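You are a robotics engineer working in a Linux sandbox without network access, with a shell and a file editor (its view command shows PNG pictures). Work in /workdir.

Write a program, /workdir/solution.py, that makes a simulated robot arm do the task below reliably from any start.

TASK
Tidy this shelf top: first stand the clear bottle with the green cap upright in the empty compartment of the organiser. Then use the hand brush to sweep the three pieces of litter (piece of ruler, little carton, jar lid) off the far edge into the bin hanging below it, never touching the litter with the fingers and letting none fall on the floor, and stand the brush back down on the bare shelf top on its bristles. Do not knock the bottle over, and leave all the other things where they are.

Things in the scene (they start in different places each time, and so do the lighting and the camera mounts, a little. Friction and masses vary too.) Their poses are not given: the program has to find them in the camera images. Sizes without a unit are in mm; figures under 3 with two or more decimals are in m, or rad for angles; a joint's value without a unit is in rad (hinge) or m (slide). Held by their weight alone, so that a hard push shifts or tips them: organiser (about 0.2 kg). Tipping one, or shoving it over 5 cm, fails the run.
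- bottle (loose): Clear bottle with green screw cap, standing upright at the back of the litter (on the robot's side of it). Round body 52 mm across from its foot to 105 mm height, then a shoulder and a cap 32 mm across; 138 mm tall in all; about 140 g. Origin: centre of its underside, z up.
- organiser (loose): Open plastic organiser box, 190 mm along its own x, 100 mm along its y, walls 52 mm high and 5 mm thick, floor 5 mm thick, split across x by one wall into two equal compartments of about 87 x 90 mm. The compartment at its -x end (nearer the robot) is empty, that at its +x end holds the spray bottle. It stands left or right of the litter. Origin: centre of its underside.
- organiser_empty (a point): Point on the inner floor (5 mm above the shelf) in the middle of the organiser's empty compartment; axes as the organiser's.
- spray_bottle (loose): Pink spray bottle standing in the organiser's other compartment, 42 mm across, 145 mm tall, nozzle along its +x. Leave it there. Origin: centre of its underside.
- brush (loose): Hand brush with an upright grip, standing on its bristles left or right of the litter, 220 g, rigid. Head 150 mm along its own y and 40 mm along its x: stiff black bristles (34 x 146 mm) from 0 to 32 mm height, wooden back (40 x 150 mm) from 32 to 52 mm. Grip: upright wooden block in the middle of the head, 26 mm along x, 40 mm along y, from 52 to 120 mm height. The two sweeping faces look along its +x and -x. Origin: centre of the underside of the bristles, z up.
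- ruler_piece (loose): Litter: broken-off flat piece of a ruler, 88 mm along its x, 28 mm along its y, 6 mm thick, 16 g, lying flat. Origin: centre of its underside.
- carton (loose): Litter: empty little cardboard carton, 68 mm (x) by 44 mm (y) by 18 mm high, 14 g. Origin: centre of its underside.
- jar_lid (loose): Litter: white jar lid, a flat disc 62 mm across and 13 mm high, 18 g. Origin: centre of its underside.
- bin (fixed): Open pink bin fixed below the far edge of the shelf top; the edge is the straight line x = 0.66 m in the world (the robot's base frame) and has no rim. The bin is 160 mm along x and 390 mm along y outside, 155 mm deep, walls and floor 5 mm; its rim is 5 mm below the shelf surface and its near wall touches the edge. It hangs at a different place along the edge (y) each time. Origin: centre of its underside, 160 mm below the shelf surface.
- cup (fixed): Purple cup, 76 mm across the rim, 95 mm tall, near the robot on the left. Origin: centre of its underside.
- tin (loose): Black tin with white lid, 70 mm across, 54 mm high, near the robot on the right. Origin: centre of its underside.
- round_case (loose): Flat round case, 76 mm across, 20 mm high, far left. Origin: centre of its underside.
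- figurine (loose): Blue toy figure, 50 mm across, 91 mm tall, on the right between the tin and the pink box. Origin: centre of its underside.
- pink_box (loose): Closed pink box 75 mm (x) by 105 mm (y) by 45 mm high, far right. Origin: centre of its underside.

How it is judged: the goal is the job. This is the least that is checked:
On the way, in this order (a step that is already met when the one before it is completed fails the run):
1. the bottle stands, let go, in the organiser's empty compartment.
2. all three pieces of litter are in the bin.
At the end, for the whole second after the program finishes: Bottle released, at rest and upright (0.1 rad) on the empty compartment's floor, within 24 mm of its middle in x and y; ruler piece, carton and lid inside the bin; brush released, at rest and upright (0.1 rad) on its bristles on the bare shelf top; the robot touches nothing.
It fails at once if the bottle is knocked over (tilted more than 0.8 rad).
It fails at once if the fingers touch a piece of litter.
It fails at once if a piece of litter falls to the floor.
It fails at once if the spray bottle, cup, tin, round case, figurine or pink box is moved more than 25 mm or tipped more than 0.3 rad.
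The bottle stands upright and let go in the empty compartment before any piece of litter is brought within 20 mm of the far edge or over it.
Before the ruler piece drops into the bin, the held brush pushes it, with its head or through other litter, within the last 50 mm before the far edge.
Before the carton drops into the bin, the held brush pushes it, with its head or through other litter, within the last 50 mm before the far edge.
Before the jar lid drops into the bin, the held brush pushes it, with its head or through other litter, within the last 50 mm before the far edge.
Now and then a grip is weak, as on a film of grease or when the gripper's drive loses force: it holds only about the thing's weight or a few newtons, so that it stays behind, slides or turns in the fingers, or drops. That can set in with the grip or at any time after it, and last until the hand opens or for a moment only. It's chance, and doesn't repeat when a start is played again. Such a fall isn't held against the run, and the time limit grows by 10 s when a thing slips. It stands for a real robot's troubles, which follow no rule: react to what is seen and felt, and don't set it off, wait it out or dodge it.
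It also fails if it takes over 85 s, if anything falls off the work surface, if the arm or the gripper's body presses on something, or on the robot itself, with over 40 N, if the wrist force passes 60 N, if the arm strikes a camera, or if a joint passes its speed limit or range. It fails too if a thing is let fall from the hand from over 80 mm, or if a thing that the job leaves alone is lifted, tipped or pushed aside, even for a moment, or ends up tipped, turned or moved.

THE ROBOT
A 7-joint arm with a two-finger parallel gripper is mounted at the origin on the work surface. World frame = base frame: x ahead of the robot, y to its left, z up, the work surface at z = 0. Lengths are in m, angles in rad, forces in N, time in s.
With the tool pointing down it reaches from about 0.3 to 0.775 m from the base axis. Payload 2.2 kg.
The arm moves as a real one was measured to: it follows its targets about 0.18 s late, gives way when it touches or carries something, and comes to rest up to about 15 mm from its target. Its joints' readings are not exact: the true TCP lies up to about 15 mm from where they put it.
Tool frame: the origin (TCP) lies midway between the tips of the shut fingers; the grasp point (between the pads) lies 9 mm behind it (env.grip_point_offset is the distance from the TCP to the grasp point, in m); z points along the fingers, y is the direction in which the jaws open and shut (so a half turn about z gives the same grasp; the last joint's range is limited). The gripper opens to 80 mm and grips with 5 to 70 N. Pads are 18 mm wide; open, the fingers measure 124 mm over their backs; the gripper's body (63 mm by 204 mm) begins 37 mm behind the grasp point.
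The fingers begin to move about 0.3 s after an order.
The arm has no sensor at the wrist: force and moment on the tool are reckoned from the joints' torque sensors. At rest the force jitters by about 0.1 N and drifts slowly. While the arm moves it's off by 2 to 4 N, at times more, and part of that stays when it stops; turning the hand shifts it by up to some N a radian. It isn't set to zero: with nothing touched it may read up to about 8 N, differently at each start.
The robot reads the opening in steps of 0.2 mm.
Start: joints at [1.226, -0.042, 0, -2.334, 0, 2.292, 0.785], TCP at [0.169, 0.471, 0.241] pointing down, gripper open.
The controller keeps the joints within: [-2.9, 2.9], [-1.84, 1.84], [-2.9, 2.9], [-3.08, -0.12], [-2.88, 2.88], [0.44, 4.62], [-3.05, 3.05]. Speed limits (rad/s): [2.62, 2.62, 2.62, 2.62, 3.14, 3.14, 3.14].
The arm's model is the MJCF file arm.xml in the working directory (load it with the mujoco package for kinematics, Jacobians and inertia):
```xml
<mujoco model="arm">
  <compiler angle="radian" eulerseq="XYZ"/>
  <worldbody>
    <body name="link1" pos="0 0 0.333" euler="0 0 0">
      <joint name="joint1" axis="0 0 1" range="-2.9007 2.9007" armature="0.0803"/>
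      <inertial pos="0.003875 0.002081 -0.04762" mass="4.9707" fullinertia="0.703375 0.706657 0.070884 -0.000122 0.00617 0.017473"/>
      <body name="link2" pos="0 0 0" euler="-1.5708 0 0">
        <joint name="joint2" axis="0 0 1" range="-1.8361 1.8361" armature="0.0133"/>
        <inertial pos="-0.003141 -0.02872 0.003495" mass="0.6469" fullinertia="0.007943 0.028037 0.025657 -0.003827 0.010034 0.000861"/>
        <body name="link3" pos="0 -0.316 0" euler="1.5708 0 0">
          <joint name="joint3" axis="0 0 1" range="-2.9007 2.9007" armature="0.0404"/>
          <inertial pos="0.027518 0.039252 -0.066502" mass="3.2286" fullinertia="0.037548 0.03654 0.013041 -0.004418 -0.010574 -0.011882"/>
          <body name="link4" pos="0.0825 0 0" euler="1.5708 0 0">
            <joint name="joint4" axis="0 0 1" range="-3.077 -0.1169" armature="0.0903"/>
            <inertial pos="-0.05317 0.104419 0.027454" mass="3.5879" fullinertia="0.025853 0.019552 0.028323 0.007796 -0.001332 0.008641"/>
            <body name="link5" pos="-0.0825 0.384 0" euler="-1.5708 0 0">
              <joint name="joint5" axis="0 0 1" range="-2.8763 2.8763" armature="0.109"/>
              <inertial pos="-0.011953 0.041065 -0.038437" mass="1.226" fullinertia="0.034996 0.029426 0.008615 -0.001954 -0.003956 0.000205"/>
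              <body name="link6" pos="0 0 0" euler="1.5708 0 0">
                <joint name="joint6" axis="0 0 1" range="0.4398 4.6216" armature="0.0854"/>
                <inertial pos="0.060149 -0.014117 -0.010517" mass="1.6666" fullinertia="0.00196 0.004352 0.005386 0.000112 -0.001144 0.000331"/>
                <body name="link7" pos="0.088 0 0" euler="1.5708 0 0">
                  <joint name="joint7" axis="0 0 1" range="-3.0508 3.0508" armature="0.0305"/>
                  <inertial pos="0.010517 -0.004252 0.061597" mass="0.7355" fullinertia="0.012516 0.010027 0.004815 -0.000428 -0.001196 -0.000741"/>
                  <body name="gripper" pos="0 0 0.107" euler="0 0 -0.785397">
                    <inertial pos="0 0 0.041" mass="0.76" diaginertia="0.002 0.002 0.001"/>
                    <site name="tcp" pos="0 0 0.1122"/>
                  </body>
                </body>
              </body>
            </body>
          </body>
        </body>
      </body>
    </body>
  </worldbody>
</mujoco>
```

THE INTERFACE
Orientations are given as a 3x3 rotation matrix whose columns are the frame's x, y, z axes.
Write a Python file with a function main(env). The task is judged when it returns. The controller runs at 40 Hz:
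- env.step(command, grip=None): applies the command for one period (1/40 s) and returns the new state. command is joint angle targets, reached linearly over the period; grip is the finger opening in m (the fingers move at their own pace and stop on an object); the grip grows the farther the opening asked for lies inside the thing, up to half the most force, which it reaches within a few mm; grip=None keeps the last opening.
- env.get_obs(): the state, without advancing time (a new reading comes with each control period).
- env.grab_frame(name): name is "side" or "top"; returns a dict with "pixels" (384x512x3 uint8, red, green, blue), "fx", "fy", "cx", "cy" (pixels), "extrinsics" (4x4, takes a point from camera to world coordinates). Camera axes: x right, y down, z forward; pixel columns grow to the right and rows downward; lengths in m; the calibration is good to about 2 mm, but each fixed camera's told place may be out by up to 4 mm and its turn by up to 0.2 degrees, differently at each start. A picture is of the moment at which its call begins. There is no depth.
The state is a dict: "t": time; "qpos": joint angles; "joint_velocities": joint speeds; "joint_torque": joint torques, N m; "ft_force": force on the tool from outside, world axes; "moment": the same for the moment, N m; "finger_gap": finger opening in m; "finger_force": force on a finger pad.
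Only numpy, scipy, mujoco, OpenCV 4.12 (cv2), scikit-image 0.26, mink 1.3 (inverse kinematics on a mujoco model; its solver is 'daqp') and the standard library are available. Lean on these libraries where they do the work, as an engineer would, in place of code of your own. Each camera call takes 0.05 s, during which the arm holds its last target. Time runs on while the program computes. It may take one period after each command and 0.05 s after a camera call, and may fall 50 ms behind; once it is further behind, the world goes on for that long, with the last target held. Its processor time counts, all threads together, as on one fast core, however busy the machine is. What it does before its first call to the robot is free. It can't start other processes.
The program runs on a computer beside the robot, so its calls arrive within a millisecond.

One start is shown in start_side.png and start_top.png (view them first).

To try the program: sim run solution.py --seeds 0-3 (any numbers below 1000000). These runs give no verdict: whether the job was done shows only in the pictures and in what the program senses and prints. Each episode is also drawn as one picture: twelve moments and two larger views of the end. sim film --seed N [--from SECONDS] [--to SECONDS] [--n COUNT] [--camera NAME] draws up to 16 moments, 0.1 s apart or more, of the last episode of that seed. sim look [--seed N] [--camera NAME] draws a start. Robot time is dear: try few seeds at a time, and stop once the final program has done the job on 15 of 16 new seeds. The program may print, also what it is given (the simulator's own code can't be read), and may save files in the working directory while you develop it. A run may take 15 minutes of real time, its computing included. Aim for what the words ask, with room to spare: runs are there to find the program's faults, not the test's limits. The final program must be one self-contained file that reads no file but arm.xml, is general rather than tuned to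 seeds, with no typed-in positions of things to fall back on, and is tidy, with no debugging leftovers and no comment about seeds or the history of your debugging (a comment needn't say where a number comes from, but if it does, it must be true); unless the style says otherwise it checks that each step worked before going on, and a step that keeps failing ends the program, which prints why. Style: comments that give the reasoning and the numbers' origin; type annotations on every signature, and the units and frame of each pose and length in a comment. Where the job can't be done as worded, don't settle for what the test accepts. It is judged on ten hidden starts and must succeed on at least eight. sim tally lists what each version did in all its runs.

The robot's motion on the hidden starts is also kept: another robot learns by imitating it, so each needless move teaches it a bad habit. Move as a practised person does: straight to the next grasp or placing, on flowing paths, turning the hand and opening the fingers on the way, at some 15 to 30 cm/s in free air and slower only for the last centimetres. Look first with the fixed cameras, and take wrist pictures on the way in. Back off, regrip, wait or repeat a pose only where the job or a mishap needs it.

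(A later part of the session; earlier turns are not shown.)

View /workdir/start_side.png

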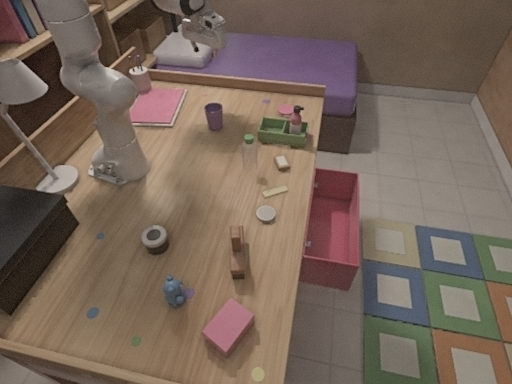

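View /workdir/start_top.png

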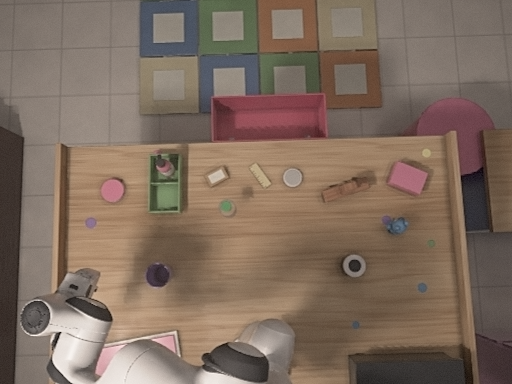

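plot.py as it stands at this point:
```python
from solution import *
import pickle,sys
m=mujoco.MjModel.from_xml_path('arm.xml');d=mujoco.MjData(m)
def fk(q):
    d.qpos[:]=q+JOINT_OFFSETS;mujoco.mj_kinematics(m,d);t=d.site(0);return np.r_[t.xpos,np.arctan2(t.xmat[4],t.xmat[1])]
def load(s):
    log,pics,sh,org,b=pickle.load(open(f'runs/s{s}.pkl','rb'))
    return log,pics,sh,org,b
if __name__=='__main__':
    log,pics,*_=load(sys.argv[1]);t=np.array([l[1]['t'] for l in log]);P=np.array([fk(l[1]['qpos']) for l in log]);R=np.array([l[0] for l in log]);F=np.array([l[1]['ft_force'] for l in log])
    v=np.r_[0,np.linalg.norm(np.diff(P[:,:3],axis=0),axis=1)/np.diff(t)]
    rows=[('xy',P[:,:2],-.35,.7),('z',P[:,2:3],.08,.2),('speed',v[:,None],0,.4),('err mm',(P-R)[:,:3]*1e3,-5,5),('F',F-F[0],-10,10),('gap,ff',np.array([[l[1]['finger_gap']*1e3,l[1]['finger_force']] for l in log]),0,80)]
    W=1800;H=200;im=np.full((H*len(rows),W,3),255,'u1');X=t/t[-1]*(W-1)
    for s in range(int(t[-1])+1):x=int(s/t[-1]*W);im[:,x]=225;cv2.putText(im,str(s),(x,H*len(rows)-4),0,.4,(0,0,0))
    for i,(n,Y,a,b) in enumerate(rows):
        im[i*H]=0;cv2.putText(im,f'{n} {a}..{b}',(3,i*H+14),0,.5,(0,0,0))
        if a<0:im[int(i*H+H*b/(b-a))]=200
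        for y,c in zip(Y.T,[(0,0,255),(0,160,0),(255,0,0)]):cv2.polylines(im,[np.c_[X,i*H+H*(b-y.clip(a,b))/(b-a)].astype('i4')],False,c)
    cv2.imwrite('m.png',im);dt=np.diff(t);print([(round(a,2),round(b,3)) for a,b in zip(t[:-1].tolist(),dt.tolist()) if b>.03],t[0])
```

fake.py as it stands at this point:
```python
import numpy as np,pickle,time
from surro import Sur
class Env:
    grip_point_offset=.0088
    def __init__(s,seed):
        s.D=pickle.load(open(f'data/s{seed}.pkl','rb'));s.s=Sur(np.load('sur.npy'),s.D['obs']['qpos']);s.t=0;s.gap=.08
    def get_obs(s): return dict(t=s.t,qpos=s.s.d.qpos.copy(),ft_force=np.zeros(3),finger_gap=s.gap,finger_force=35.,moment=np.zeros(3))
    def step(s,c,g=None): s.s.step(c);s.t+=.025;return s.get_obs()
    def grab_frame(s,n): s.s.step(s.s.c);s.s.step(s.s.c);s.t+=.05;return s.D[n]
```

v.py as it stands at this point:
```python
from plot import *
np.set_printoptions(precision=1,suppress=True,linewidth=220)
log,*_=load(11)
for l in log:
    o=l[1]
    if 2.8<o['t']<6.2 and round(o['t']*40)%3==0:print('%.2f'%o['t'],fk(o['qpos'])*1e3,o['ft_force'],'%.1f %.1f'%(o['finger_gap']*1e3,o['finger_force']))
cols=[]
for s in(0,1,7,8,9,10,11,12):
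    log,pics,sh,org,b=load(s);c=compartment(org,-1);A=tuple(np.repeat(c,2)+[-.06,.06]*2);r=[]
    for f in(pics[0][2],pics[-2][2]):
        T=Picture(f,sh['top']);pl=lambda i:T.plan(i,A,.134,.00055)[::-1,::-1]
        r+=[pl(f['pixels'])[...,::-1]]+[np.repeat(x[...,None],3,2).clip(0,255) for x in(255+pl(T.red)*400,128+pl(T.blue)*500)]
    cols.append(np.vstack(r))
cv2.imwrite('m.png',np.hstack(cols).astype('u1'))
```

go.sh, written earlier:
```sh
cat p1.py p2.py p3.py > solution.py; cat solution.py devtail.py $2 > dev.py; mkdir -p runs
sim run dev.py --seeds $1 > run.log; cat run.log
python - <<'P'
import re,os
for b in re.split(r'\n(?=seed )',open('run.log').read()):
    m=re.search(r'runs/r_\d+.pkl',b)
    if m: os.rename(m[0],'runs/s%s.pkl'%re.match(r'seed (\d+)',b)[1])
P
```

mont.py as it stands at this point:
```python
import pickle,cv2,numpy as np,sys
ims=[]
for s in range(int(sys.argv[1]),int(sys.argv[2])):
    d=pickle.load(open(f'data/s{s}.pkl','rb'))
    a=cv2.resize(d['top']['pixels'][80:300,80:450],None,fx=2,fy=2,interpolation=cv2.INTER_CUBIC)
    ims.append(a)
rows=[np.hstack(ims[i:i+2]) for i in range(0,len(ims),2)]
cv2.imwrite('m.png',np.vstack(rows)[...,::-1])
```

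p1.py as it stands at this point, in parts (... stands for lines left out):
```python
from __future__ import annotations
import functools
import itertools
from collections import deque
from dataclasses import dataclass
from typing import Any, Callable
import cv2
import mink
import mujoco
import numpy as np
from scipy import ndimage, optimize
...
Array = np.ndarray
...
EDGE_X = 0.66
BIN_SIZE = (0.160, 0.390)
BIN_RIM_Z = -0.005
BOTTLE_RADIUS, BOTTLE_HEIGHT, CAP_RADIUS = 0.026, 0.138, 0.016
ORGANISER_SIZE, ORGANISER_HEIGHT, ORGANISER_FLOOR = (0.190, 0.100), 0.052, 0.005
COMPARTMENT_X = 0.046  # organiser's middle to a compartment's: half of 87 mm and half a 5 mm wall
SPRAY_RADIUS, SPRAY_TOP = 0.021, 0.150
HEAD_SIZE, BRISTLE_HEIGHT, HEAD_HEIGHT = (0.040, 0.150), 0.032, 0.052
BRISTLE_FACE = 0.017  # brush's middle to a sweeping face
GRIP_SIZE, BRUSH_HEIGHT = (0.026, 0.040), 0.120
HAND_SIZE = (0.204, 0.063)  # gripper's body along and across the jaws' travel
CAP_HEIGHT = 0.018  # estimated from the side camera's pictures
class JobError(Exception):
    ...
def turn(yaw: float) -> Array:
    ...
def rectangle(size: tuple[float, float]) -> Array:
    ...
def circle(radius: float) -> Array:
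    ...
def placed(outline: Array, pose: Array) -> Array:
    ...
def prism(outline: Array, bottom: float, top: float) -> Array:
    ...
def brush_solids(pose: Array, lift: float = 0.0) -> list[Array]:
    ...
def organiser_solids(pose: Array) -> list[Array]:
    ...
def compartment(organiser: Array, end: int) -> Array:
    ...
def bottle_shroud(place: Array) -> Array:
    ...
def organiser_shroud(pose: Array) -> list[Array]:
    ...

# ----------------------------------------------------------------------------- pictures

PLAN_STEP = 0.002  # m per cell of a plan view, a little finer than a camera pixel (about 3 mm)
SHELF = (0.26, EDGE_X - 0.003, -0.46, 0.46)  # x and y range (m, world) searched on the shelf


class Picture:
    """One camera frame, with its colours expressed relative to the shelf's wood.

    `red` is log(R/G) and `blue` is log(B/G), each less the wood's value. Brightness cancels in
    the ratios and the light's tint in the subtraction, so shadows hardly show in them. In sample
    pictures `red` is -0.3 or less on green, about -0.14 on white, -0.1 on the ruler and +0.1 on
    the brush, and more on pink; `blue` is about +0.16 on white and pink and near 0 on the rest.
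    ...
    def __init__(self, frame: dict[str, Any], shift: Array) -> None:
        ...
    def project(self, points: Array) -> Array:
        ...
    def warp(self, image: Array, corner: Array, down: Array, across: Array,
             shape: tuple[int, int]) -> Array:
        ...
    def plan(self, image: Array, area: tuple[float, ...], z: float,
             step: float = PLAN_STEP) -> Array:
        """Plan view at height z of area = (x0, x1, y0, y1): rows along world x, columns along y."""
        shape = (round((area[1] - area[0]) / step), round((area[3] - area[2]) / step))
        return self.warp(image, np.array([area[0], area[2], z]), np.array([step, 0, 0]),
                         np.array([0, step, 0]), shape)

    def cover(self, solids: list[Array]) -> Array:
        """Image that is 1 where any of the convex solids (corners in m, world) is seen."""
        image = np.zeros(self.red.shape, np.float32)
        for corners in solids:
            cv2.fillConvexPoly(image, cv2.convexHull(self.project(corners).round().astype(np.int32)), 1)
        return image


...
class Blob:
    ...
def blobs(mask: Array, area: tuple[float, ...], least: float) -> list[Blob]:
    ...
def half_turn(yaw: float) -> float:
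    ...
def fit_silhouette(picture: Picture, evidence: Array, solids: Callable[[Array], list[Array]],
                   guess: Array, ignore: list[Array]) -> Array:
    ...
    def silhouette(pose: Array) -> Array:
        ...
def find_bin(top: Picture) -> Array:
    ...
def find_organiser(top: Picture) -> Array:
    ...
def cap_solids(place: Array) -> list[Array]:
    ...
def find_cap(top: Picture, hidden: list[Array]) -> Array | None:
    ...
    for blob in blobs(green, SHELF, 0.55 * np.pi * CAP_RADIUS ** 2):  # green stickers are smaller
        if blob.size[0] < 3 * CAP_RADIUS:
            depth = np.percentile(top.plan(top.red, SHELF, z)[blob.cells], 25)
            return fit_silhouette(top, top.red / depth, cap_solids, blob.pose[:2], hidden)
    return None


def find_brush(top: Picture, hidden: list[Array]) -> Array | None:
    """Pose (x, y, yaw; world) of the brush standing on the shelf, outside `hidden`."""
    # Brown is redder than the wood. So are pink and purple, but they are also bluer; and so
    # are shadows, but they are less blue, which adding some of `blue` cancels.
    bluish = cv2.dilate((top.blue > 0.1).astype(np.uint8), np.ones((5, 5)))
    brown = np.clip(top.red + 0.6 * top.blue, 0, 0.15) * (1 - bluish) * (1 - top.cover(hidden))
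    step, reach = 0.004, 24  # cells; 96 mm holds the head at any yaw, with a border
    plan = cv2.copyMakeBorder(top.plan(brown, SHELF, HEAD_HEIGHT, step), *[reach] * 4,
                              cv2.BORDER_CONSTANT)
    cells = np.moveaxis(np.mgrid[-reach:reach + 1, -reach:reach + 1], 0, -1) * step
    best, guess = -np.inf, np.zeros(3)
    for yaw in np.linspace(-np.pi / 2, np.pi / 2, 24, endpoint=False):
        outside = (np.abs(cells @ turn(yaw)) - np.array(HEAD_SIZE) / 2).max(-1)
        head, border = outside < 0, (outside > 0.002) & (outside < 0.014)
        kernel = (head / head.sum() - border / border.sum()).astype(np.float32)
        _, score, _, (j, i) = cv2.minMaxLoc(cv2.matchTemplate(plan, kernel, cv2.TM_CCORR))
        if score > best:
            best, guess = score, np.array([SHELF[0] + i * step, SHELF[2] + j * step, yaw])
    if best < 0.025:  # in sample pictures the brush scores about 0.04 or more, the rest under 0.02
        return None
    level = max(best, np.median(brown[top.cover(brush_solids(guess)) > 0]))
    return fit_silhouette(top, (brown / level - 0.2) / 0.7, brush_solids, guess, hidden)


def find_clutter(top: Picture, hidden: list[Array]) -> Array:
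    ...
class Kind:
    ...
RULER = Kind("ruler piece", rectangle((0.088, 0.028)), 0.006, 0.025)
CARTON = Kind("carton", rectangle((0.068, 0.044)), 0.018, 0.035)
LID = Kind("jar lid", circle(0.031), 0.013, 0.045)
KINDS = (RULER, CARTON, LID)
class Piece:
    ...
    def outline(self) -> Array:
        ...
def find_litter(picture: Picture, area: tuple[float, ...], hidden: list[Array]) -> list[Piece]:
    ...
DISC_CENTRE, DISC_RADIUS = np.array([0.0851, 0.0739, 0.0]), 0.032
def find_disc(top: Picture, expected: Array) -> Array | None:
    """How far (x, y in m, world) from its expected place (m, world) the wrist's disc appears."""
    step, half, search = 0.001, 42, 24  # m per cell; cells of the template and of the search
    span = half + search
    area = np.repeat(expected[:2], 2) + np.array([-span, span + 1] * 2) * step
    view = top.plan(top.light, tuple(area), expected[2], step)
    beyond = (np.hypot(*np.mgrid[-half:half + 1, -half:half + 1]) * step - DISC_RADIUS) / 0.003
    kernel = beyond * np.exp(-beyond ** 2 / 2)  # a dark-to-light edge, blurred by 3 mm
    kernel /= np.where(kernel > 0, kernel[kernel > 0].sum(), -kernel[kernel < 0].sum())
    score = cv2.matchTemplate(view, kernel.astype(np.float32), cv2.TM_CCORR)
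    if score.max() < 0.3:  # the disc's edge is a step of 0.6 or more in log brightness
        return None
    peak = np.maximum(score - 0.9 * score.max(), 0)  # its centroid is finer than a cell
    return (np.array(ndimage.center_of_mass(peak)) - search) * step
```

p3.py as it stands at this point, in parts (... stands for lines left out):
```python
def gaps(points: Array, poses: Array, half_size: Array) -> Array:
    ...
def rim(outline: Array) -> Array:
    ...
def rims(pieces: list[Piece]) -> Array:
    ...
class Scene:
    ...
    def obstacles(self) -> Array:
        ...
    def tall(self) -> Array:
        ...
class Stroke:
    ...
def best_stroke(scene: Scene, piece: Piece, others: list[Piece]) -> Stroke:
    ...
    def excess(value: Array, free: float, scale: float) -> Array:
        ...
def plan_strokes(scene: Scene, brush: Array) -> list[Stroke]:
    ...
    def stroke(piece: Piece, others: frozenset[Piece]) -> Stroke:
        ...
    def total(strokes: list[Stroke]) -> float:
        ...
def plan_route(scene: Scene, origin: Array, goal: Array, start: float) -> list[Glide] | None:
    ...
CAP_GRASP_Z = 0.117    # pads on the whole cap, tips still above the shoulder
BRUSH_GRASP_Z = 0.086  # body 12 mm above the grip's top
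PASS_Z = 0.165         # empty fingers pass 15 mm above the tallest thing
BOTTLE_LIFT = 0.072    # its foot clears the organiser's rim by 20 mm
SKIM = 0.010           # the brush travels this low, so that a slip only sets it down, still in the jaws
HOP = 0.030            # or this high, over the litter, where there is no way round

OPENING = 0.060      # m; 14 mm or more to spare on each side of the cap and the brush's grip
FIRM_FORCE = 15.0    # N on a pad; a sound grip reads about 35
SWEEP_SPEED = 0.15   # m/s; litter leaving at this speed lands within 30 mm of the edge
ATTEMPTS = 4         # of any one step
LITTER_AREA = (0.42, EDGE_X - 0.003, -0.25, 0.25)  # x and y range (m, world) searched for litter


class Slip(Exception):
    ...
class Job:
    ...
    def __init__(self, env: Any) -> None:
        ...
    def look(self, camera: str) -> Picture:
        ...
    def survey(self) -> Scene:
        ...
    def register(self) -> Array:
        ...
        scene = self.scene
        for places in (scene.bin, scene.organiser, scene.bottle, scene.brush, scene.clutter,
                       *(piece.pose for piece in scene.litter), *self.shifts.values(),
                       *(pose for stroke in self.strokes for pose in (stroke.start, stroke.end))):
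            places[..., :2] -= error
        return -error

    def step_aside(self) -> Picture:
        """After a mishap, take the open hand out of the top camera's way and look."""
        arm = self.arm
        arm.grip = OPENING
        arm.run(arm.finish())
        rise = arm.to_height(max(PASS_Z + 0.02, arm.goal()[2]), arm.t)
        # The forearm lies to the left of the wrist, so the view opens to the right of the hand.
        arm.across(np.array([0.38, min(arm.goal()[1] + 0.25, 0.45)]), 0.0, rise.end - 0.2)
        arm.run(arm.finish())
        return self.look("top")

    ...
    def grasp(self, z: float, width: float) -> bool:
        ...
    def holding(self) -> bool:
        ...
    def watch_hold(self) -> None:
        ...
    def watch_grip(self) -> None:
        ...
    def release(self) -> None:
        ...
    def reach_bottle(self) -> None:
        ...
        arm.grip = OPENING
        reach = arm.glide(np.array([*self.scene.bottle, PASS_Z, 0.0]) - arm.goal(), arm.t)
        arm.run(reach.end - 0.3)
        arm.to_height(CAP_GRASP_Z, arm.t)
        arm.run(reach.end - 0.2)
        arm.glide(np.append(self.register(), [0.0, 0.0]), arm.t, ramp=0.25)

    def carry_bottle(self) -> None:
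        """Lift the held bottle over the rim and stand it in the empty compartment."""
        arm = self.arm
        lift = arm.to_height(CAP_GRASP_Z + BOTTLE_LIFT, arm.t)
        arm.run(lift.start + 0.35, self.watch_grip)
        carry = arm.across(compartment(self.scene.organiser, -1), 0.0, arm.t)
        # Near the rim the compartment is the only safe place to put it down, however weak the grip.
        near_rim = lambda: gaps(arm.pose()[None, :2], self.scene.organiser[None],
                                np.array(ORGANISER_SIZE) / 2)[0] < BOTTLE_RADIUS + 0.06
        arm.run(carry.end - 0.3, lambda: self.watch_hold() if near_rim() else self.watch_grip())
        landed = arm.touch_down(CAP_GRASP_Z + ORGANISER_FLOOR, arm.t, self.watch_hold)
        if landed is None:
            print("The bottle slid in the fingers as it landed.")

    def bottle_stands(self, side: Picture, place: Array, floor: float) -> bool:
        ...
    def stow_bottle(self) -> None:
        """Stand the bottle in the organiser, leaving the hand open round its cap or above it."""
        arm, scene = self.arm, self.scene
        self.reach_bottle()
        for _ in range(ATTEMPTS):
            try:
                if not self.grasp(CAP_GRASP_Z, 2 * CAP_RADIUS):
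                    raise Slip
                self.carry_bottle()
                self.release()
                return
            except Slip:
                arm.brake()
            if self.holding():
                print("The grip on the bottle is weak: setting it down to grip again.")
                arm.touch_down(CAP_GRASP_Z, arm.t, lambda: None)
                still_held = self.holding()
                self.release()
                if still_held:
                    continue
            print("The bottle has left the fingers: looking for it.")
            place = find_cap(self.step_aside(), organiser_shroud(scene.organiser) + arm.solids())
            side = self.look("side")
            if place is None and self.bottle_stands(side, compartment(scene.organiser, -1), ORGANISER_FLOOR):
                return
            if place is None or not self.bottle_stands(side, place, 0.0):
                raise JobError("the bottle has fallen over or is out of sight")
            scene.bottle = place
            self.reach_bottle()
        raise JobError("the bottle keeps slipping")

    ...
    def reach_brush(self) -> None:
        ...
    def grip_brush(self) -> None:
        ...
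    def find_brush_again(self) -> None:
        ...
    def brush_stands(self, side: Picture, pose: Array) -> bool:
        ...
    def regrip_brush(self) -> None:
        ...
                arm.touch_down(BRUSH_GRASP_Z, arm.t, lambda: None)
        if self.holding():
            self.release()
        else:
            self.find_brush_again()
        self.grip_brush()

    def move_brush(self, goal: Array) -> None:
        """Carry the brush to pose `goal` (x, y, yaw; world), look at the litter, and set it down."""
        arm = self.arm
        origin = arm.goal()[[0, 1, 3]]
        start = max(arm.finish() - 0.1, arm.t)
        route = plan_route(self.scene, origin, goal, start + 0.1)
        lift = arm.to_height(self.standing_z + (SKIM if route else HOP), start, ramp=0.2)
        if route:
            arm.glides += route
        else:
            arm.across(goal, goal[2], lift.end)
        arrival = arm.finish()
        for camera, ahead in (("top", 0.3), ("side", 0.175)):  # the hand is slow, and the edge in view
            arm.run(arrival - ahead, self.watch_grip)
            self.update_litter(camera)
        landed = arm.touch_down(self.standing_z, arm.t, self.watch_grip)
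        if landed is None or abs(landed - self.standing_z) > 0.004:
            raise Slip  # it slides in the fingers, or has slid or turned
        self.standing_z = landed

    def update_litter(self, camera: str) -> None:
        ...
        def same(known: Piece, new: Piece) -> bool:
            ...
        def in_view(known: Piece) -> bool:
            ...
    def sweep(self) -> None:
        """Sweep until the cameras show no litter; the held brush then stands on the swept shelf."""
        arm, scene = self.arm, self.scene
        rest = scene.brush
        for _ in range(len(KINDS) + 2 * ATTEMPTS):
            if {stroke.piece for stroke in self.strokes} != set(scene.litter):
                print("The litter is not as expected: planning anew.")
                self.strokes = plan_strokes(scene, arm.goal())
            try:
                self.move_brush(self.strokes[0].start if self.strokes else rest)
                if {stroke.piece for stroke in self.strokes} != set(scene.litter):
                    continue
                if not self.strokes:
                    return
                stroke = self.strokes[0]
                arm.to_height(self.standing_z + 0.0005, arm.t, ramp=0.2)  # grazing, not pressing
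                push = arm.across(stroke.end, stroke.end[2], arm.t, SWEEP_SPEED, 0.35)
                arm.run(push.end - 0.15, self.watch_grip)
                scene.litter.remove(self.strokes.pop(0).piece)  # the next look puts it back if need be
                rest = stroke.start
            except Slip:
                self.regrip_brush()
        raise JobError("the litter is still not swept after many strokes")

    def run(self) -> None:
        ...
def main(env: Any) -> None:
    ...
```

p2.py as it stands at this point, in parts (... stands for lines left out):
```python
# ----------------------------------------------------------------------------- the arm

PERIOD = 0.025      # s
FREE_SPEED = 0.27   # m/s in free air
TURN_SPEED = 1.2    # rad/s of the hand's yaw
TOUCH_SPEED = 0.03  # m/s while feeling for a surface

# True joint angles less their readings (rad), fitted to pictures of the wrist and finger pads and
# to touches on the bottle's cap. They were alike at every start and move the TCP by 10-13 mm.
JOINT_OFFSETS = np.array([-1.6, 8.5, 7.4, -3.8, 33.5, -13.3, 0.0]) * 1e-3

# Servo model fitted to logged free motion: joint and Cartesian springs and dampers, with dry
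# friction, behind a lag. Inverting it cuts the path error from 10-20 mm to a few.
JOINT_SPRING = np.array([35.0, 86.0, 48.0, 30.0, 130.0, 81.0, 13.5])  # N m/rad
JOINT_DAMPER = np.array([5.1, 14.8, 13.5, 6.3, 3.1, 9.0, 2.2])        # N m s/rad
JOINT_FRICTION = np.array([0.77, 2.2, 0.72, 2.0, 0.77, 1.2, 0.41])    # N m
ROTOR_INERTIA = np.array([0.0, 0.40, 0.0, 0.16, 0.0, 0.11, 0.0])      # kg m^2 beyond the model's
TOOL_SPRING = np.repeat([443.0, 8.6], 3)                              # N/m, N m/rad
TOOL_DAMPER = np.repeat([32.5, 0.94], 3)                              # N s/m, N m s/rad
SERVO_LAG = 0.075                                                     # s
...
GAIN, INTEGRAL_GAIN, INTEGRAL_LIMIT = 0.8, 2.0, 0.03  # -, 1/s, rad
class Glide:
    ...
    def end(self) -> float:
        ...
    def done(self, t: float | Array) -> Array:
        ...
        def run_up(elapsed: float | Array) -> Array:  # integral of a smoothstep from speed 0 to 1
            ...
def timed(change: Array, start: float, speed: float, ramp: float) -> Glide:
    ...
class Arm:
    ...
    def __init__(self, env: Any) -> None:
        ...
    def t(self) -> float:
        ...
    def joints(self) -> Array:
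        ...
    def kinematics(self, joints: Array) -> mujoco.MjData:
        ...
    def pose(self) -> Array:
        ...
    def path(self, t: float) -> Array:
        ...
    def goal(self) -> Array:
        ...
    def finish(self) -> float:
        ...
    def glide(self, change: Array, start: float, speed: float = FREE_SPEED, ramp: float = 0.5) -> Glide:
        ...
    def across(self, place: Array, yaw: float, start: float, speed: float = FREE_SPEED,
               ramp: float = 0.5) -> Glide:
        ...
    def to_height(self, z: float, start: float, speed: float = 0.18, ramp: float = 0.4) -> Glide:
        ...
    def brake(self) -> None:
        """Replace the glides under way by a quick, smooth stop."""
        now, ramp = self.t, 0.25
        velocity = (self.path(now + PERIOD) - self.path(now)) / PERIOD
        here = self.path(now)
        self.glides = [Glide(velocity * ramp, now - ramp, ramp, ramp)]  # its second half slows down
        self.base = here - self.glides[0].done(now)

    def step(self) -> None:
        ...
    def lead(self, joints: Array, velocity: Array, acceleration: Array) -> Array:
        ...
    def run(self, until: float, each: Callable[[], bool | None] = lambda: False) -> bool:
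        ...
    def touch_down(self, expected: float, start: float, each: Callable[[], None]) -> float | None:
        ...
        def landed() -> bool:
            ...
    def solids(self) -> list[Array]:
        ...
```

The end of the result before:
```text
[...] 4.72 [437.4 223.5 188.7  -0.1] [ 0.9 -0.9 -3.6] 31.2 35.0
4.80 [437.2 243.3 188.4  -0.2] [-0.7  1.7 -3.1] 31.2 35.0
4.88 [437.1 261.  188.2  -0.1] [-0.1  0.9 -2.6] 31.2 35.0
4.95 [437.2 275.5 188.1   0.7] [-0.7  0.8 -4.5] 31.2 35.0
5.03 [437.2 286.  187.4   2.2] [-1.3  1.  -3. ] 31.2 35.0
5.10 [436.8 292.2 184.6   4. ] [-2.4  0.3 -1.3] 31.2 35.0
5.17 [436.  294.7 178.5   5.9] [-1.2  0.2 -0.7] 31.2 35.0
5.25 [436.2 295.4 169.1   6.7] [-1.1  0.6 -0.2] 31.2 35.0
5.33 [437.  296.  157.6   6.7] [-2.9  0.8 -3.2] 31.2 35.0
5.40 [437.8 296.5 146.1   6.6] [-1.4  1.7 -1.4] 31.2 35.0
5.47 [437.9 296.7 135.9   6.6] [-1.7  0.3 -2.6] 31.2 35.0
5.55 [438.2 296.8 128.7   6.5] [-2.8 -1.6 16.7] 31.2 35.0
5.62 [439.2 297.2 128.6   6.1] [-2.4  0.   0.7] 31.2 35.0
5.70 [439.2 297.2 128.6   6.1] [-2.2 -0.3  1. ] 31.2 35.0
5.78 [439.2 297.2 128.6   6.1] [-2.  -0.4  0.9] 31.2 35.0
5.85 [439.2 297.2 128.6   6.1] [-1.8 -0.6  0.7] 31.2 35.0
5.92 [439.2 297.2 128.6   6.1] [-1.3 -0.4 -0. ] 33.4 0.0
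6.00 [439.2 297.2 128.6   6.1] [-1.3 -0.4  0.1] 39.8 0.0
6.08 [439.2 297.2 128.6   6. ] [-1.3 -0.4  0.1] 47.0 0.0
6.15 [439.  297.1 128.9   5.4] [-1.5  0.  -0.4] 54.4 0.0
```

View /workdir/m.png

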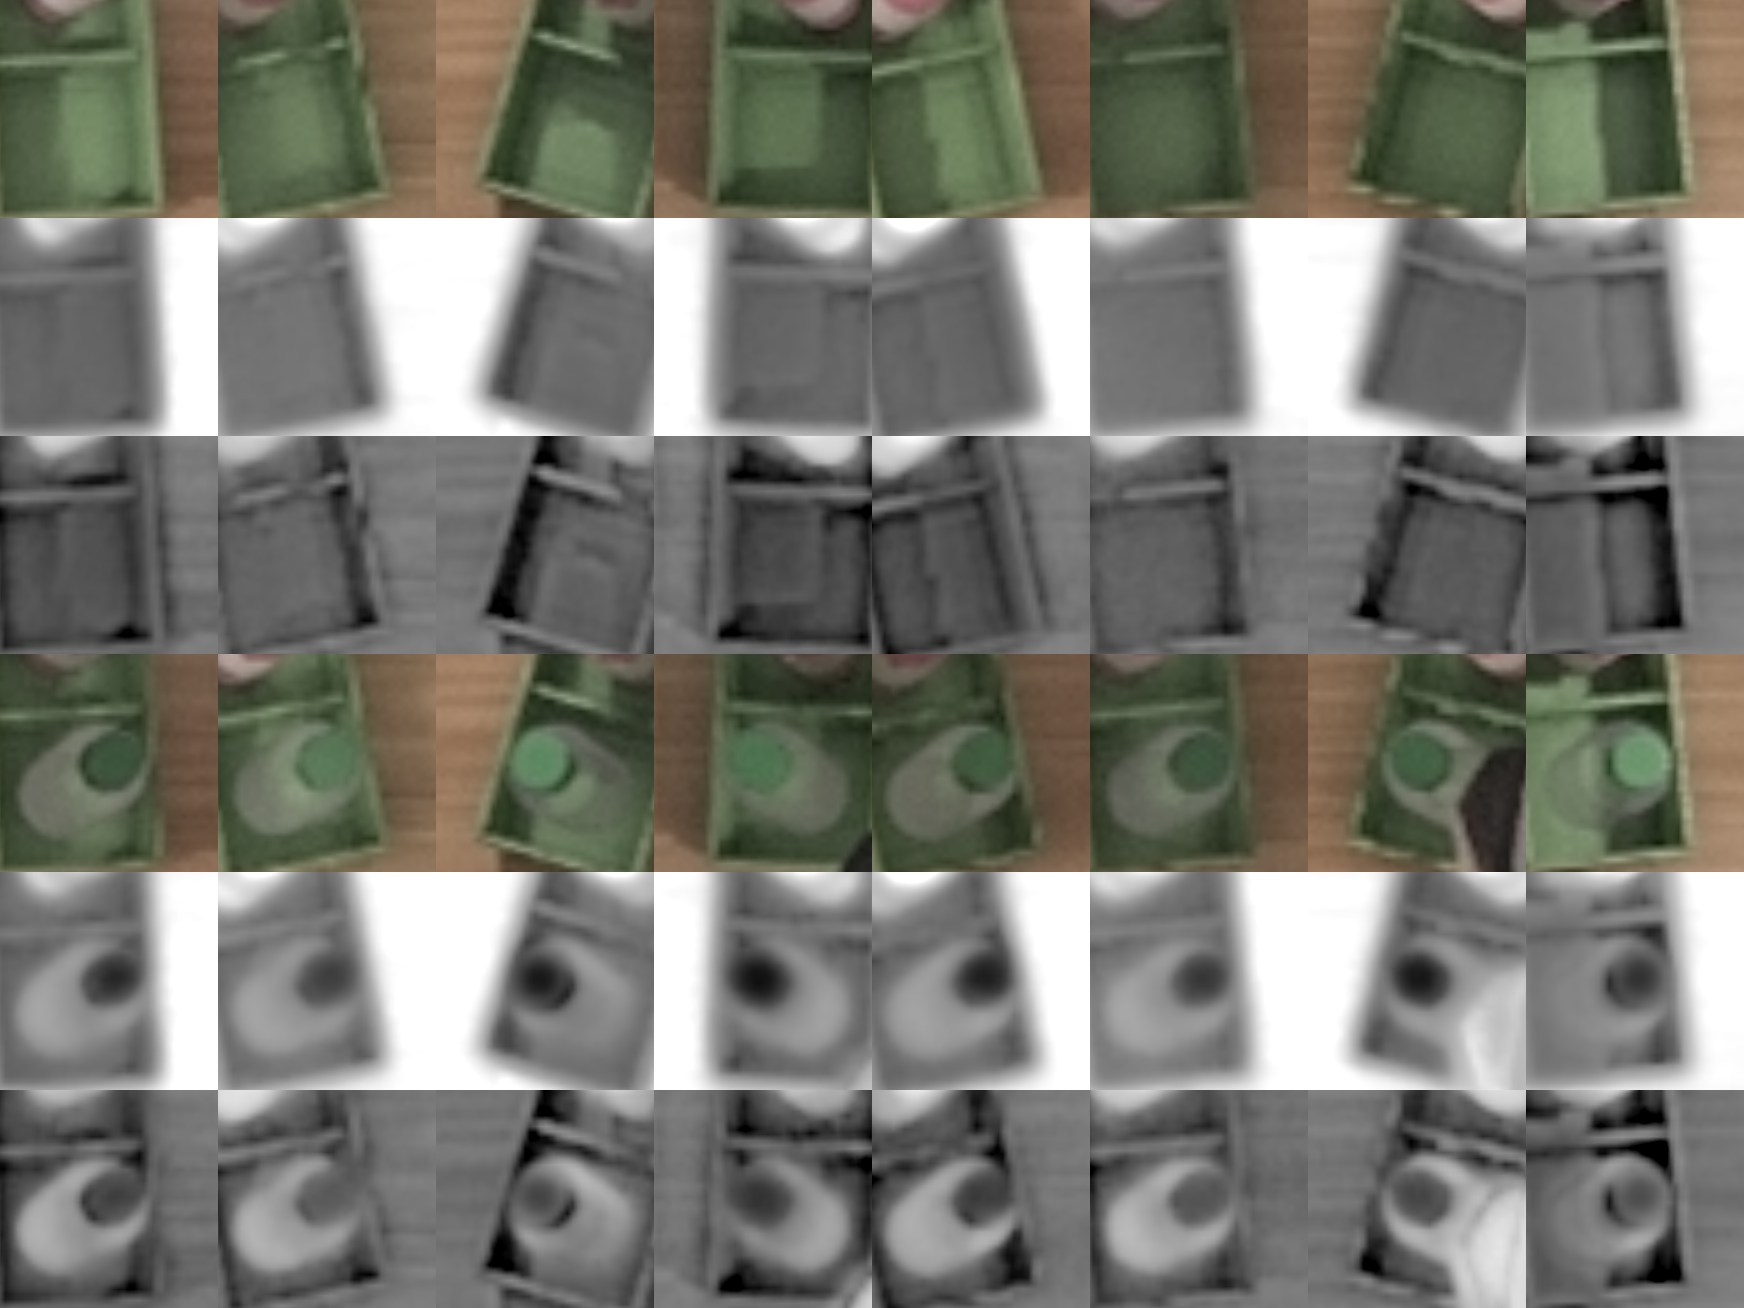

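```bash
cd /workdir; cat > v.py <<'E'
from plot import *
np.set_printoptions(precision=2,suppress=True,linewidth=220)
def spot(T,place,floor):
    step=PLAN_STEP;A=tuple(np.repeat(place,2)+[-.046,.046]*2)
    red=np.minimum(T.plan(T.red,A,floor+BOTTLE_HEIGHT-CAP_HEIGHT/2),0)
    r=np.hypot(*np.mgrid[-12:13,-12:13])*step
    core=ndimage.median_filter(red,footprint=r<.011);ring=ndimage.percentile_filter(red,25,footprint=(r>.019)&(r<.024))
    return (ring-core)[12:-12,12:-12].max()
E=[];B=[];S=[];N=[];NB=[]
for s in range(24):
    D=pickle.load(open(f'data/s{s}.pkl','rb'));import fake;j=Job(fake.Env(s));T=Picture(D['top'],j.shifts['top']);Sd=Picture(D['side'],j.shifts['side']);sc=j.scene
    E.append(spot(T,compartment(sc.organiser,-1),.005))
    f=lambda p:np.percentile(Sd.red[Sd.cover([prism(placed(rectangle(GRIP_SIZE),p),.08,.11)])>0],70)
    B.append(f(sc.brush));NB.append(f(sc.brush-[.07,0,0]))
    g=lambda p:np.percentile(Sd.plan(Sd.red,tuple(np.repeat(p,2)+[-.02,.02]*2),.129),20)
    S.append(g(sc.bottle));N.append(g(sc.bottle-[0,.06]))
for a in(E,B,NB,S,N):print(np.array(a))
F=[]
for s in(0,1,7,8,9,10,11,12):
    log,pics,sh,org,b=load(s);F.append(spot(Picture(pics[-2][2],sh['top']),compartment(org,-1),.005))
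print(np.array(F))
E
python v.py
```

```text
[0.02 0.03 0.02 0.03 0.01 0.04 0.01 0.06 0.01 0.01 0.02 0.03 0.04 0.   0.06 0.   0.01 0.   0.02 0.01 0.02 0.   0.04 0.03]
[0.26 0.19 0.22 0.13 0.13 0.16 0.18 0.1  0.1  0.15 0.13 0.1  0.15 0.16 0.15 0.14 0.17 0.17 0.18 0.12 0.14 0.14 0.14 0.12]
[-0.    0.02  0.02  0.02  0.    0.01  0.01  0.02  0.01  0.01  0.01  0.01  0.02  0.03  0.01  0.02  0.01 -0.01  0.01  0.01  0.02  0.01  0.01  0.01]
[-0.3  -0.36 -0.33 -0.42 -0.35 -0.2  -0.4  -0.4  -0.37 -0.22 -0.24 -0.33 -0.48 -0.32 -0.46 -0.44 -0.44 -0.29 -0.43 -0.45 -0.47 -0.42 -0.32 -0.42]
[-0.05 -0.01 -0.02 -0.01 -0.06 -0.02 -0.04 -0.02 -0.03 -0.03 -0.03 -0.03 -0.08 -0.03 -0.04 -0.05 -0.05 -0.03 -0.03 -0.04 -0.04 -0.02 -0.02 -0.03]
[0.2  0.15 0.17 0.21 0.22 0.17 0.21 0.14]
```

```bash
cd /workdir; python - <<'E'
s=open('p1.py').read()
s=s.replace('''def find_brush(top''','''def bottle_stowed(top: Picture, organiser: Array) -> bool:
    """Whether the cap is seen at its standing height within about 20 mm of the middle of the
    empty compartment of the organiser at pose (x, y, yaw; world).

    Both are green, but the cap is a deeper green, and the clear body round it a paler one: in
    sample pictures the contrast is 0.14 or more with the bottle and at most 0.06 without.
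    """
    red = top.plan(top.red, around(compartment(organiser, -1), 0.046),
                   ORGANISER_FLOOR + BOTTLE_HEIGHT - CAP_HEIGHT / 2)
    radius = np.hypot(*np.mgrid[-12:13, -12:13]) * PLAN_STEP
    core = ndimage.median_filter(red, footprint=radius < 0.011)
    ring = ndimage.percentile_filter(red, 25, footprint=(radius > 0.019) & (radius < 0.024))
    return bool((ring - core)[12:-12, 12:-12].max() > 0.09)


def bottle_stands(side: Picture, place: Array) -> bool:
    """Whether the cap seen from above at world (x, y) in m is at its standing height, too."""
    red = side.plan(side.red, around(place, 0.02), BOTTLE_HEIGHT - CAP_HEIGHT / 2)
    return bool(np.percentile(red, 20) < -0.13)  # in glare the cap pales to -0.2


def brush_stands(side: Picture, pose: Array) -> bool:
    """Whether the brown grip is seen where it is on a brush standing at pose (x, y, yaw; world)."""
    upper_grip = prism(placed(rectangle(GRIP_SIZE), pose), 0.08, 0.11)
    return bool(np.percentile(side.red[side.cover([upper_grip]) > 0], 70) > 0.05)


def find_brush(top''')
s=s.replace('''class Picture:''','''def around(place: Array, reach: float) -> tuple[float, ...]:
    """The area (x0, x1, y0, y1; world) within `reach` m of a world (x, y) in m."""
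    return place[0] - reach, place[0] + reach, place[1] - reach, place[1] + reach


class Picture:''')
s=s.replace('''    span = half + search
    area = np.repeat(expected[:2], 2) + np.array([-span, span + 1] * 2) * step
    view = top.plan(top.light, tuple(area), expected[2], step)
''','''    view = top.plan(top.light, around(expected, (half + search) * step), expected[2], step)
''')
a=s.index('    def warp(');b=s.index('    def cover(')
s=s[:a]+'''    def plan(self, image: Array, area: tuple[float, ...], z: float, step: float = PLAN_STEP) -> Array:
        """An image as a plan view of area = (x0, x1, y0, y1; m, world) at height z (m).

        Cell (i, j) shows the world point (x0 + i step, y0 + j step, z).
        """
        columns, rows = round((area[3] - area[2]) / step), round((area[1] - area[0]) / step)
        cell_to_world = np.column_stack([[0, step, 0], [step, 0, 0], (area[0], area[2], z) - self.origin])
        camera = np.vstack([np.column_stack([np.diag(self.focal), self.centre]), [0, 0, 1]])
        return cv2.warpPerspective(image, camera @ self.axes.T @ cell_to_world, (columns, rows),
                                   flags=cv2.INTER_LINEAR | cv2.WARP_INVERSE_MAP,
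                                   borderMode=cv2.BORDER_REPLICATE)

'''+s[b:]
open('p1.py','w').write(s)

s=open('p3.py').read()
s=s.replace("FIRM_FORCE = 15.0    # N on a pad; a sound grip reads about 35","FIRM_FORCE = 28.0    # N on a pad; a sound grip reads a steady 35, a sliding one has read 10 to 21")
a=s.index("    def step_aside(");b=s.index("def main(")
s=s[:a]+'''    def update_litter(self, picture: Picture, brush: Array) -> None:
        """Check the known litter against a new picture, the brush being at pose (x, y, yaw; world)."""
        scene = self.scene
        hidden = organiser_shroud(scene.organiser) + self.arm.solids() + [
            prism(placed(rectangle((HEAD_SIZE[0] + 0.01, HEAD_SIZE[1] + 0.01)), brush), 0.0, HEAD_HEIGHT + SKIM)]
        seen, covered = find_litter(picture, LITTER_AREA, hidden), picture.cover(hidden)

        def same(known: Piece, new: Piece) -> bool:
            return np.linalg.norm((known.pose - new.pose)[:2]) < (0.012 if new.whole else 0.045)

        def in_view(known: Piece) -> bool:
            return not (covered * picture.cover([prism(known.outline(), 0.0, known.kind.height)])).any()

        news = [new for new in seen if not any(same(known, new) for known in scene.litter)]
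        moved = [new.kind for new in news if new.whole]
        scene.litter = news + [known for known in scene.litter if any(same(known, new) for new in seen)
                               or not (in_view(known) or known.kind in moved)]

    def step_aside(self) -> Picture:
        """After a mishap, take the open hand out of the top camera's way and look."""
        arm = self.arm
        arm.grip = OPENING
        arm.run(arm.finish(), lambda: False)
        arm.run(arm.t + 1.0, lambda: arm.state["finger_gap"] > OPENING - 0.01)
        rise = arm.to_height(max(PASS_Z + 0.02, arm.goal()[2]), arm.t)
        # The forearm lies to the left of the wrist, so the view opens to the right of the hand.
        arm.across(np.array([0.38, min(arm.goal()[1] + 0.25, 0.45)]), 0.0, rise.end - 0.2)
        arm.run(arm.finish())
        return self.look("top")

    # -- gripping

    def grasp(self, z: float, width: float) -> bool:
        """Come down to hand height z (m) and shut on a thing `width` m wide; whether it is held firmly."""
        arm = self.arm
        if abs(arm.goal()[2] - z) > 0.002:
            arm.to_height(z, arm.t)
        arm.run(arm.finish() - 0.35)  # the fingers start 0.3 s late
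        arm.grip, self.width = 0.0, width
        arm.run(arm.t + 1.0, lambda: self.firm() or not self.holding())
        arm.run(arm.finish())
        self.firm_at = arm.t
        return self.firm()

    def holding(self) -> bool:
        """Whether the fingers have not shut past the thing's width."""
        return self.arm.state["finger_gap"] > self.width - 0.005

    def firm(self) -> bool:
        """Whether the thing is held with the full force."""
        return self.holding() and self.arm.state["finger_force"] > FIRM_FORCE

    def watch_hold(self) -> None:
        """Raise Slip if the thing has left the fingers."""
        if not self.holding():
            raise Slip

    def watch_grip(self) -> None:
        """Raise Slip if the thing has left the fingers or the pad force has stayed low for 5 periods."""
        self.watch_hold()
        if self.firm():
            self.firm_at = self.arm.t
        elif self.arm.t - self.firm_at > 4.5 * PERIOD:
            raise Slip

    def release(self) -> None:
        """Open the fingers until they are clear of the thing."""
        arm = self.arm
        arm.grip = OPENING
        if not arm.run(arm.t + 1.5, lambda: arm.state["finger_gap"] > self.width + 0.008):
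            raise JobError("the fingers do not open")

    def put_down(self, z: float) -> bool:
        """Stand a slipping thing down, at about hand height z (m), and open the fingers round it.

        False if it has left the fingers before that.
        """
        arm = self.arm
        try:
            self.watch_hold()
            if arm.goal()[2] > z + 0.002:
                arm.touch_down(z, arm.t, self.watch_hold)
            arm.run(arm.finish(), self.watch_hold)
        except Slip:
            arm.brake()
            return False
        self.release()
        return True

    # -- the bottle

    def reach_bottle(self) -> None:
        """Go straight to above the cap and on down, registering the cameras as the hand slows."""
        arm = self.arm
        arm.grip = OPENING
        reach = arm.glide(np.array([*self.scene.bottle, PASS_Z, 0.0]) - arm.goal(), arm.t)
        arm.to_height(CAP_GRASP_Z, reach.end - 0.3)
        arm.run(reach.end - 0.2)
        arm.glide(np.append(self.register(), [0.0, 0.0]), arm.t, ramp=0.25)

    def carry_bottle(self) -> None:
        """Lift the held bottle over the rim and stand it in the empty compartment."""
        arm, scene = self.arm, self.scene
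        litter = rims(scene.litter)

        def watch() -> None:
            # A weak grip is a reason to stop only where the bottle can be put down. Near the
            # litter or the organiser, the compartment is the nearest safe place.
            stop = arm.path(arm.t + BRAKE_TIME / 2)[None, [0, 1, 3]]
            room = min(gaps(litter, stop, np.zeros(2))[0],
                       gaps(stop, scene.organiser[None], np.array(ORGANISER_SIZE) / 2)[0])
            (self.watch_grip if room > BOTTLE_RADIUS + 0.008 else self.watch_hold)()

        lift = arm.to_height(CAP_GRASP_Z + BOTTLE_LIFT, arm.t)
        carry = arm.across(compartment(scene.organiser, -1), 0.0, lift.start + 0.35)
        arm.run(carry.end - 0.3, watch)
        arm.touch_down(CAP_GRASP_Z + ORGANISER_FLOOR, arm.t, self.watch_hold)

    def stow_bottle(self) -> None:
        """Stand the bottle in the organiser, leaving the hand open round its cap or above it."""
        arm, scene = self.arm, self.scene
        self.reach_bottle()
        for _ in range(ATTEMPTS):
            try:
                if self.grasp(CAP_GRASP_Z, 2 * CAP_RADIUS):
                    self.carry_bottle()
                    self.release()
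                    return
            except Slip:
                arm.brake()
            if self.put_down(CAP_GRASP_Z):
                print("The grip on the bottle is weak: gripping again.")
                continue
            print("The bottle is not in the fingers: looking for it.")
            top = self.step_aside()
            if bottle_stowed(top, scene.organiser):
                return
            place = find_cap(top, organiser_shroud(scene.organiser) + arm.solids())
            if place is None or not bottle_stands(self.look("side"), place):
                raise JobError("the bottle has fallen over or is out of sight")
            scene.bottle = place
            self.reach_bottle()
        raise JobError("the bottle keeps slipping")

    # -- the brush

    def reach_brush(self) -> None:
        """Rise clear of whatever is between the fingers and go to above the brush's grip."""
        arm = self.arm
        start = arm.to_height(PASS_Z, arm.t).end - 0.35 if arm.goal()[2] < PASS_Z else arm.t
        arm.run(arm.across(self.scene.brush, self.scene.brush[2], start).end - 0.35)

    def grip_brush(self) -> bool:
        """Take the brush that stands below or between the open fingers; False if it was elsewhere."""
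        in_place = True
        for _ in range(ATTEMPTS):
            if self.grasp(BRUSH_GRASP_Z, GRIP_SIZE[0]):
                self.standing_z = BRUSH_GRASP_Z
                return in_place
            if self.put_down(BRUSH_GRASP_Z):
                print("The grip on the brush is weak: gripping again.")
            else:
                in_place = False
                self.seek_brush()
        raise JobError("the brush cannot be gripped")

    def seek_brush(self) -> None:
        """Look for the brush that has left the fingers, and go to above it."""
        print("The brush is not in the fingers: looking for it.")
        top = self.step_aside()
        pose = find_brush(top, organiser_shroud(self.scene.organiser) + self.arm.solids())
        if pose is None or not brush_stands(self.look("side"), pose):
            raise JobError("the brush has fallen over or is out of sight")
        self.scene.brush = np.append(pose[:2], half_turn(pose[2]))
        self.update_litter(top, pose)
        self.reach_brush()

    def regrip_brush(self) -> bool:
        """Stand the brush down, which also levels it, and grip it anew; False if it had to be sought."""
        print("The brush has slipped: standing it down to grip again.")
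        arm = self.arm
        arm.brake()
        goal = arm.goal()
        overhang = goal[0] - (EDGE_X - 0.04)
        if overhang > 0 and self.holding():  # back along the stroke, to where it stands safely
            arm.across(goal[:2] - overhang * np.array([1, np.tan(goal[3])]), goal[3], arm.t, ramp=0.3)
            arm.run(arm.finish() - 0.1)
        in_place = self.put_down(BRUSH_GRASP_Z)
        if not in_place:
            self.seek_brush()
        return self.grip_brush() and in_place

    def move_brush(self, goal: Array) -> bool:
        """Carry the brush to pose `goal` (x, y, yaw; world), check the litter, and set it down.

        Returns whether it landed at the expected height; if not, it has slid or turned in the jaws.
        """
        arm = self.arm
        start = max(arm.finish() - 0.1, arm.t)
        route = plan_route(self.scene, arm.goal()[[0, 1, 3]], goal, start + 0.1)
        lift = arm.to_height(self.standing_z + (SKIM if route else HOP), start, ramp=0.2)
        if route:
            arm.glides += route
        else:
            arm.across(goal, goal[2], lift.end - 0.1)
        watch = self.watch_grip if route else self.watch_hold  # it cannot be put down on litter
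        arrival = arm.finish()
        for camera, ahead in (("top", 0.3), ("side", 0.175)):  # the hand is slowing, the edge in view
            arm.run(arrival - ahead, watch)
            self.update_litter(self.look(camera), arm.pose()[[0, 1, 3]])
        landed = arm.touch_down(self.standing_z, arm.t, watch)
        if landed is None or abs(landed - self.standing_z) > 0.003:
            return False
        self.standing_z = landed
        return True

    def push(self, stroke: Stroke) -> None:
        """Make a stroke, resuming it after a slip; the next look tells whether the piece has gone."""
        arm = self.arm
        self.scene.litter.remove(stroke.piece)
        for _ in range(ATTEMPTS):
            try:
                arm.to_height(self.standing_z + 0.0005, arm.t, ramp=0.2)  # grazing, not pressing
                glide = arm.across(stroke.end, stroke.end[2], arm.t, SWEEP_SPEED, 0.35)
                arm.run(glide.end - 0.15, self.watch_grip)
                return
            except Slip:
                if not self.regrip_brush():
                    return
        raise JobError("the brush keeps slipping")

    def plan_holds(self) -> bool:
        """Whether the planned strokes are for just the litter now known."""
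        return {stroke.piece for stroke in self.strokes} == set(self.scene.litter)

    def sweep(self) -> None:
        """Sweep until the cameras show no litter; the held brush then stands on the swept shelf."""
        rest = self.scene.brush  # later the start of the latest stroke: near, and known to be bare
        for _ in range(len(KINDS) + 2 * ATTEMPTS):
            if not self.plan_holds():
                print("The litter is not as expected: planning anew.")
                self.strokes = plan_strokes(self.scene, self.arm.goal())
            try:
                seated = self.move_brush(self.strokes[0].start if self.strokes else rest)
            except Slip:
                self.regrip_brush()
                continue
            if not self.scene.litter:
                return
            if (seated or self.regrip_brush()) and self.plan_holds():
                rest = self.strokes[0].start
                self.push(self.strokes.pop(0))
        raise JobError("litter is still on the shelf after many strokes")

    def run(self) -> None:
        """Do the whole job."""
        arm = self.arm
        self.stow_bottle()
        self.reach_brush()
        if not bottle_stowed(self.look("top"), self.scene.organiser):
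            raise JobError("the bottle does not stand in the organiser")
        self.grip_brush()
        self.sweep()
        self.release()
        pose = arm.pose()[[0, 1, 3]]
        arm.run(arm.to_height(PASS_Z, arm.t).end + SERVO_LAG)
        if not brush_stands(self.look("side"), pose):
            raise JobError("the brush does not stand on its bristles")


'''+s[b:]
s=s.replace("arm.run(arm.finish(), lambda: False)","arm.run(arm.finish())")
open('p3.py','w').write(s)
s=open('p2.py').read()
s=s.replace("now, ramp = self.t, 0.25","now, ramp = self.t, BRAKE_TIME").replace("\n\n# True joint","\nBRAKE_TIME = 0.25   # s to stop after a mishap\n\n# True joint",1)
open('p2.py','w').write(s)
E
cat > f1.py <<'E'

# test faults: (phase function name, delay after first entry, kind, duration)
import inspect
PLAN={}
def FAULT(s,g):
    st=s.__dict__.setdefault('st',{})
    if 'todo' not in st:
        st['todo']=list(PLANS[int(s.pics[0][2]['pixels'].sum())]);st['t0']=None;st['on']=None
    names=[];f=sys._getframe()
    while f:names.append(f.f_code.co_name);f=f.f_back
    t=s.job.arm.t
    if st['on']:
        kind,until=st['on']
        if g>0 or t>until: st['on']=None
        else: return s.job.width+{'weak':-.0003,'drop':.012}[kind]
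    if st['todo']:
        fn,dl,kind,dur=st['todo'][0]
        if st['t0'] is None and fn in names: st['t0']=t
        if st['t0'] is not None and t>=st['t0']+dl:
            st['todo'].pop(0);st['t0']=None;st['on']=(kind,t+dur);print('FAULT',fn,kind)
    return g
E
python - <<'E'
import pickle
P={7:[('carry_bottle',.35,'weak',9),('push',.5,'weak',9),('move_brush',.6,'weak',9)],
10:[('grasp',.7,'weak',9),('push',1.,'weak',9)],
13:[('carry_bottle',-.1,'drop',.45),('move_brush',.3,'drop',.5)]}
open('f1.py','a').write('PLANS=%r\n'%{int(pickle.load(open(f'data/s{s}.pkl','rb'))['top']['pixels'].sum()):v for s,v in P.items()})
E
bash go.sh 7,10,13 f1.py | grep -v drawn
```

```text
seed 7: ran (27.62 s)
  peaks (forces smoothed over 0.04 s; joint_speed as a share of its limit): {'wrist_N': 6.97, 'joint_speed': 0.4}
  printed:
    [3.35] FAULT carry_bottle weak
    [11.62] FAULT push weak
    [12.32] The brush has slipped: standing it down to grip again.
    [15.03] FAULT move_brush weak
    [15.72] The brush has slipped: standing it down to grip again.
    [26.23] Done: bottle in the organiser, no litter left on the shelf, brush standing.
    touch 5.3:-1.6 11.1:-0.7 16.3:-0.9 18.6:-0.9 22.0:0.1 24.8:-0.0 shifts {'top': array([1.1, 1.1]), 'side': array([ 2.4, -0.7])}
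    runs/r_68238524.pkl
seed 10: ran (29.4 s)
  peaks (forces smoothed over 0.04 s; joint_speed as a share of its limit): {'wrist_N': 7.04, 'joint_speed': 0.41}
  printed:
    [2.88] FAULT grasp weak
    [5.05] The grip on the bottle is weak: gripping again.
    [15.18] FAULT push weak
    [15.88] The brush has slipped: standing it down to grip again.
    [28.00] Done: bottle in the organiser, no litter left on the shelf, brush standing.
    touch 4.5:-1.7 8.4:-1.3 14.2:-1.2 16.9:-0.8 20.0:-1.2 23.5:0.1 26.6:-0.1 shifts {'top': array([-1.1,  0.8]), 'side': array([ 0.2, -5.7])}
    runs/r_61629359.pkl
seed 13: ran (38.33 s)
  peaks (forces smoothed over 0.04 s; joint_speed as a share of its limit): {'wrist_N': 33.96, 'joint_speed': 0.39}
  printed:
    [3.52] FAULT carry_bottle drop
    [4.53] The bottle is not in the fingers: looking for it.
    [16.93] FAULT move_brush drop
    [17.38] The brush has slipped: standing it down to grip again.
    [17.98] The brush is not in the fingers: looking for it.
    [24.88] The litter is not as expected: planning anew.
    [36.92] Done: bottle in the organiser, no litter left on the shelf, brush standing.
    touch 12.4:-1.7 24.9:-0.8 26.0:-0.4 29.5:-0.6 32.7:-0.6 35.5:-0.6 shifts {'top': array([-3.1, -1.4]), 'side': array([ 3.1, -1.7])}
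    runs/r_60621370.pkl
3 run
```

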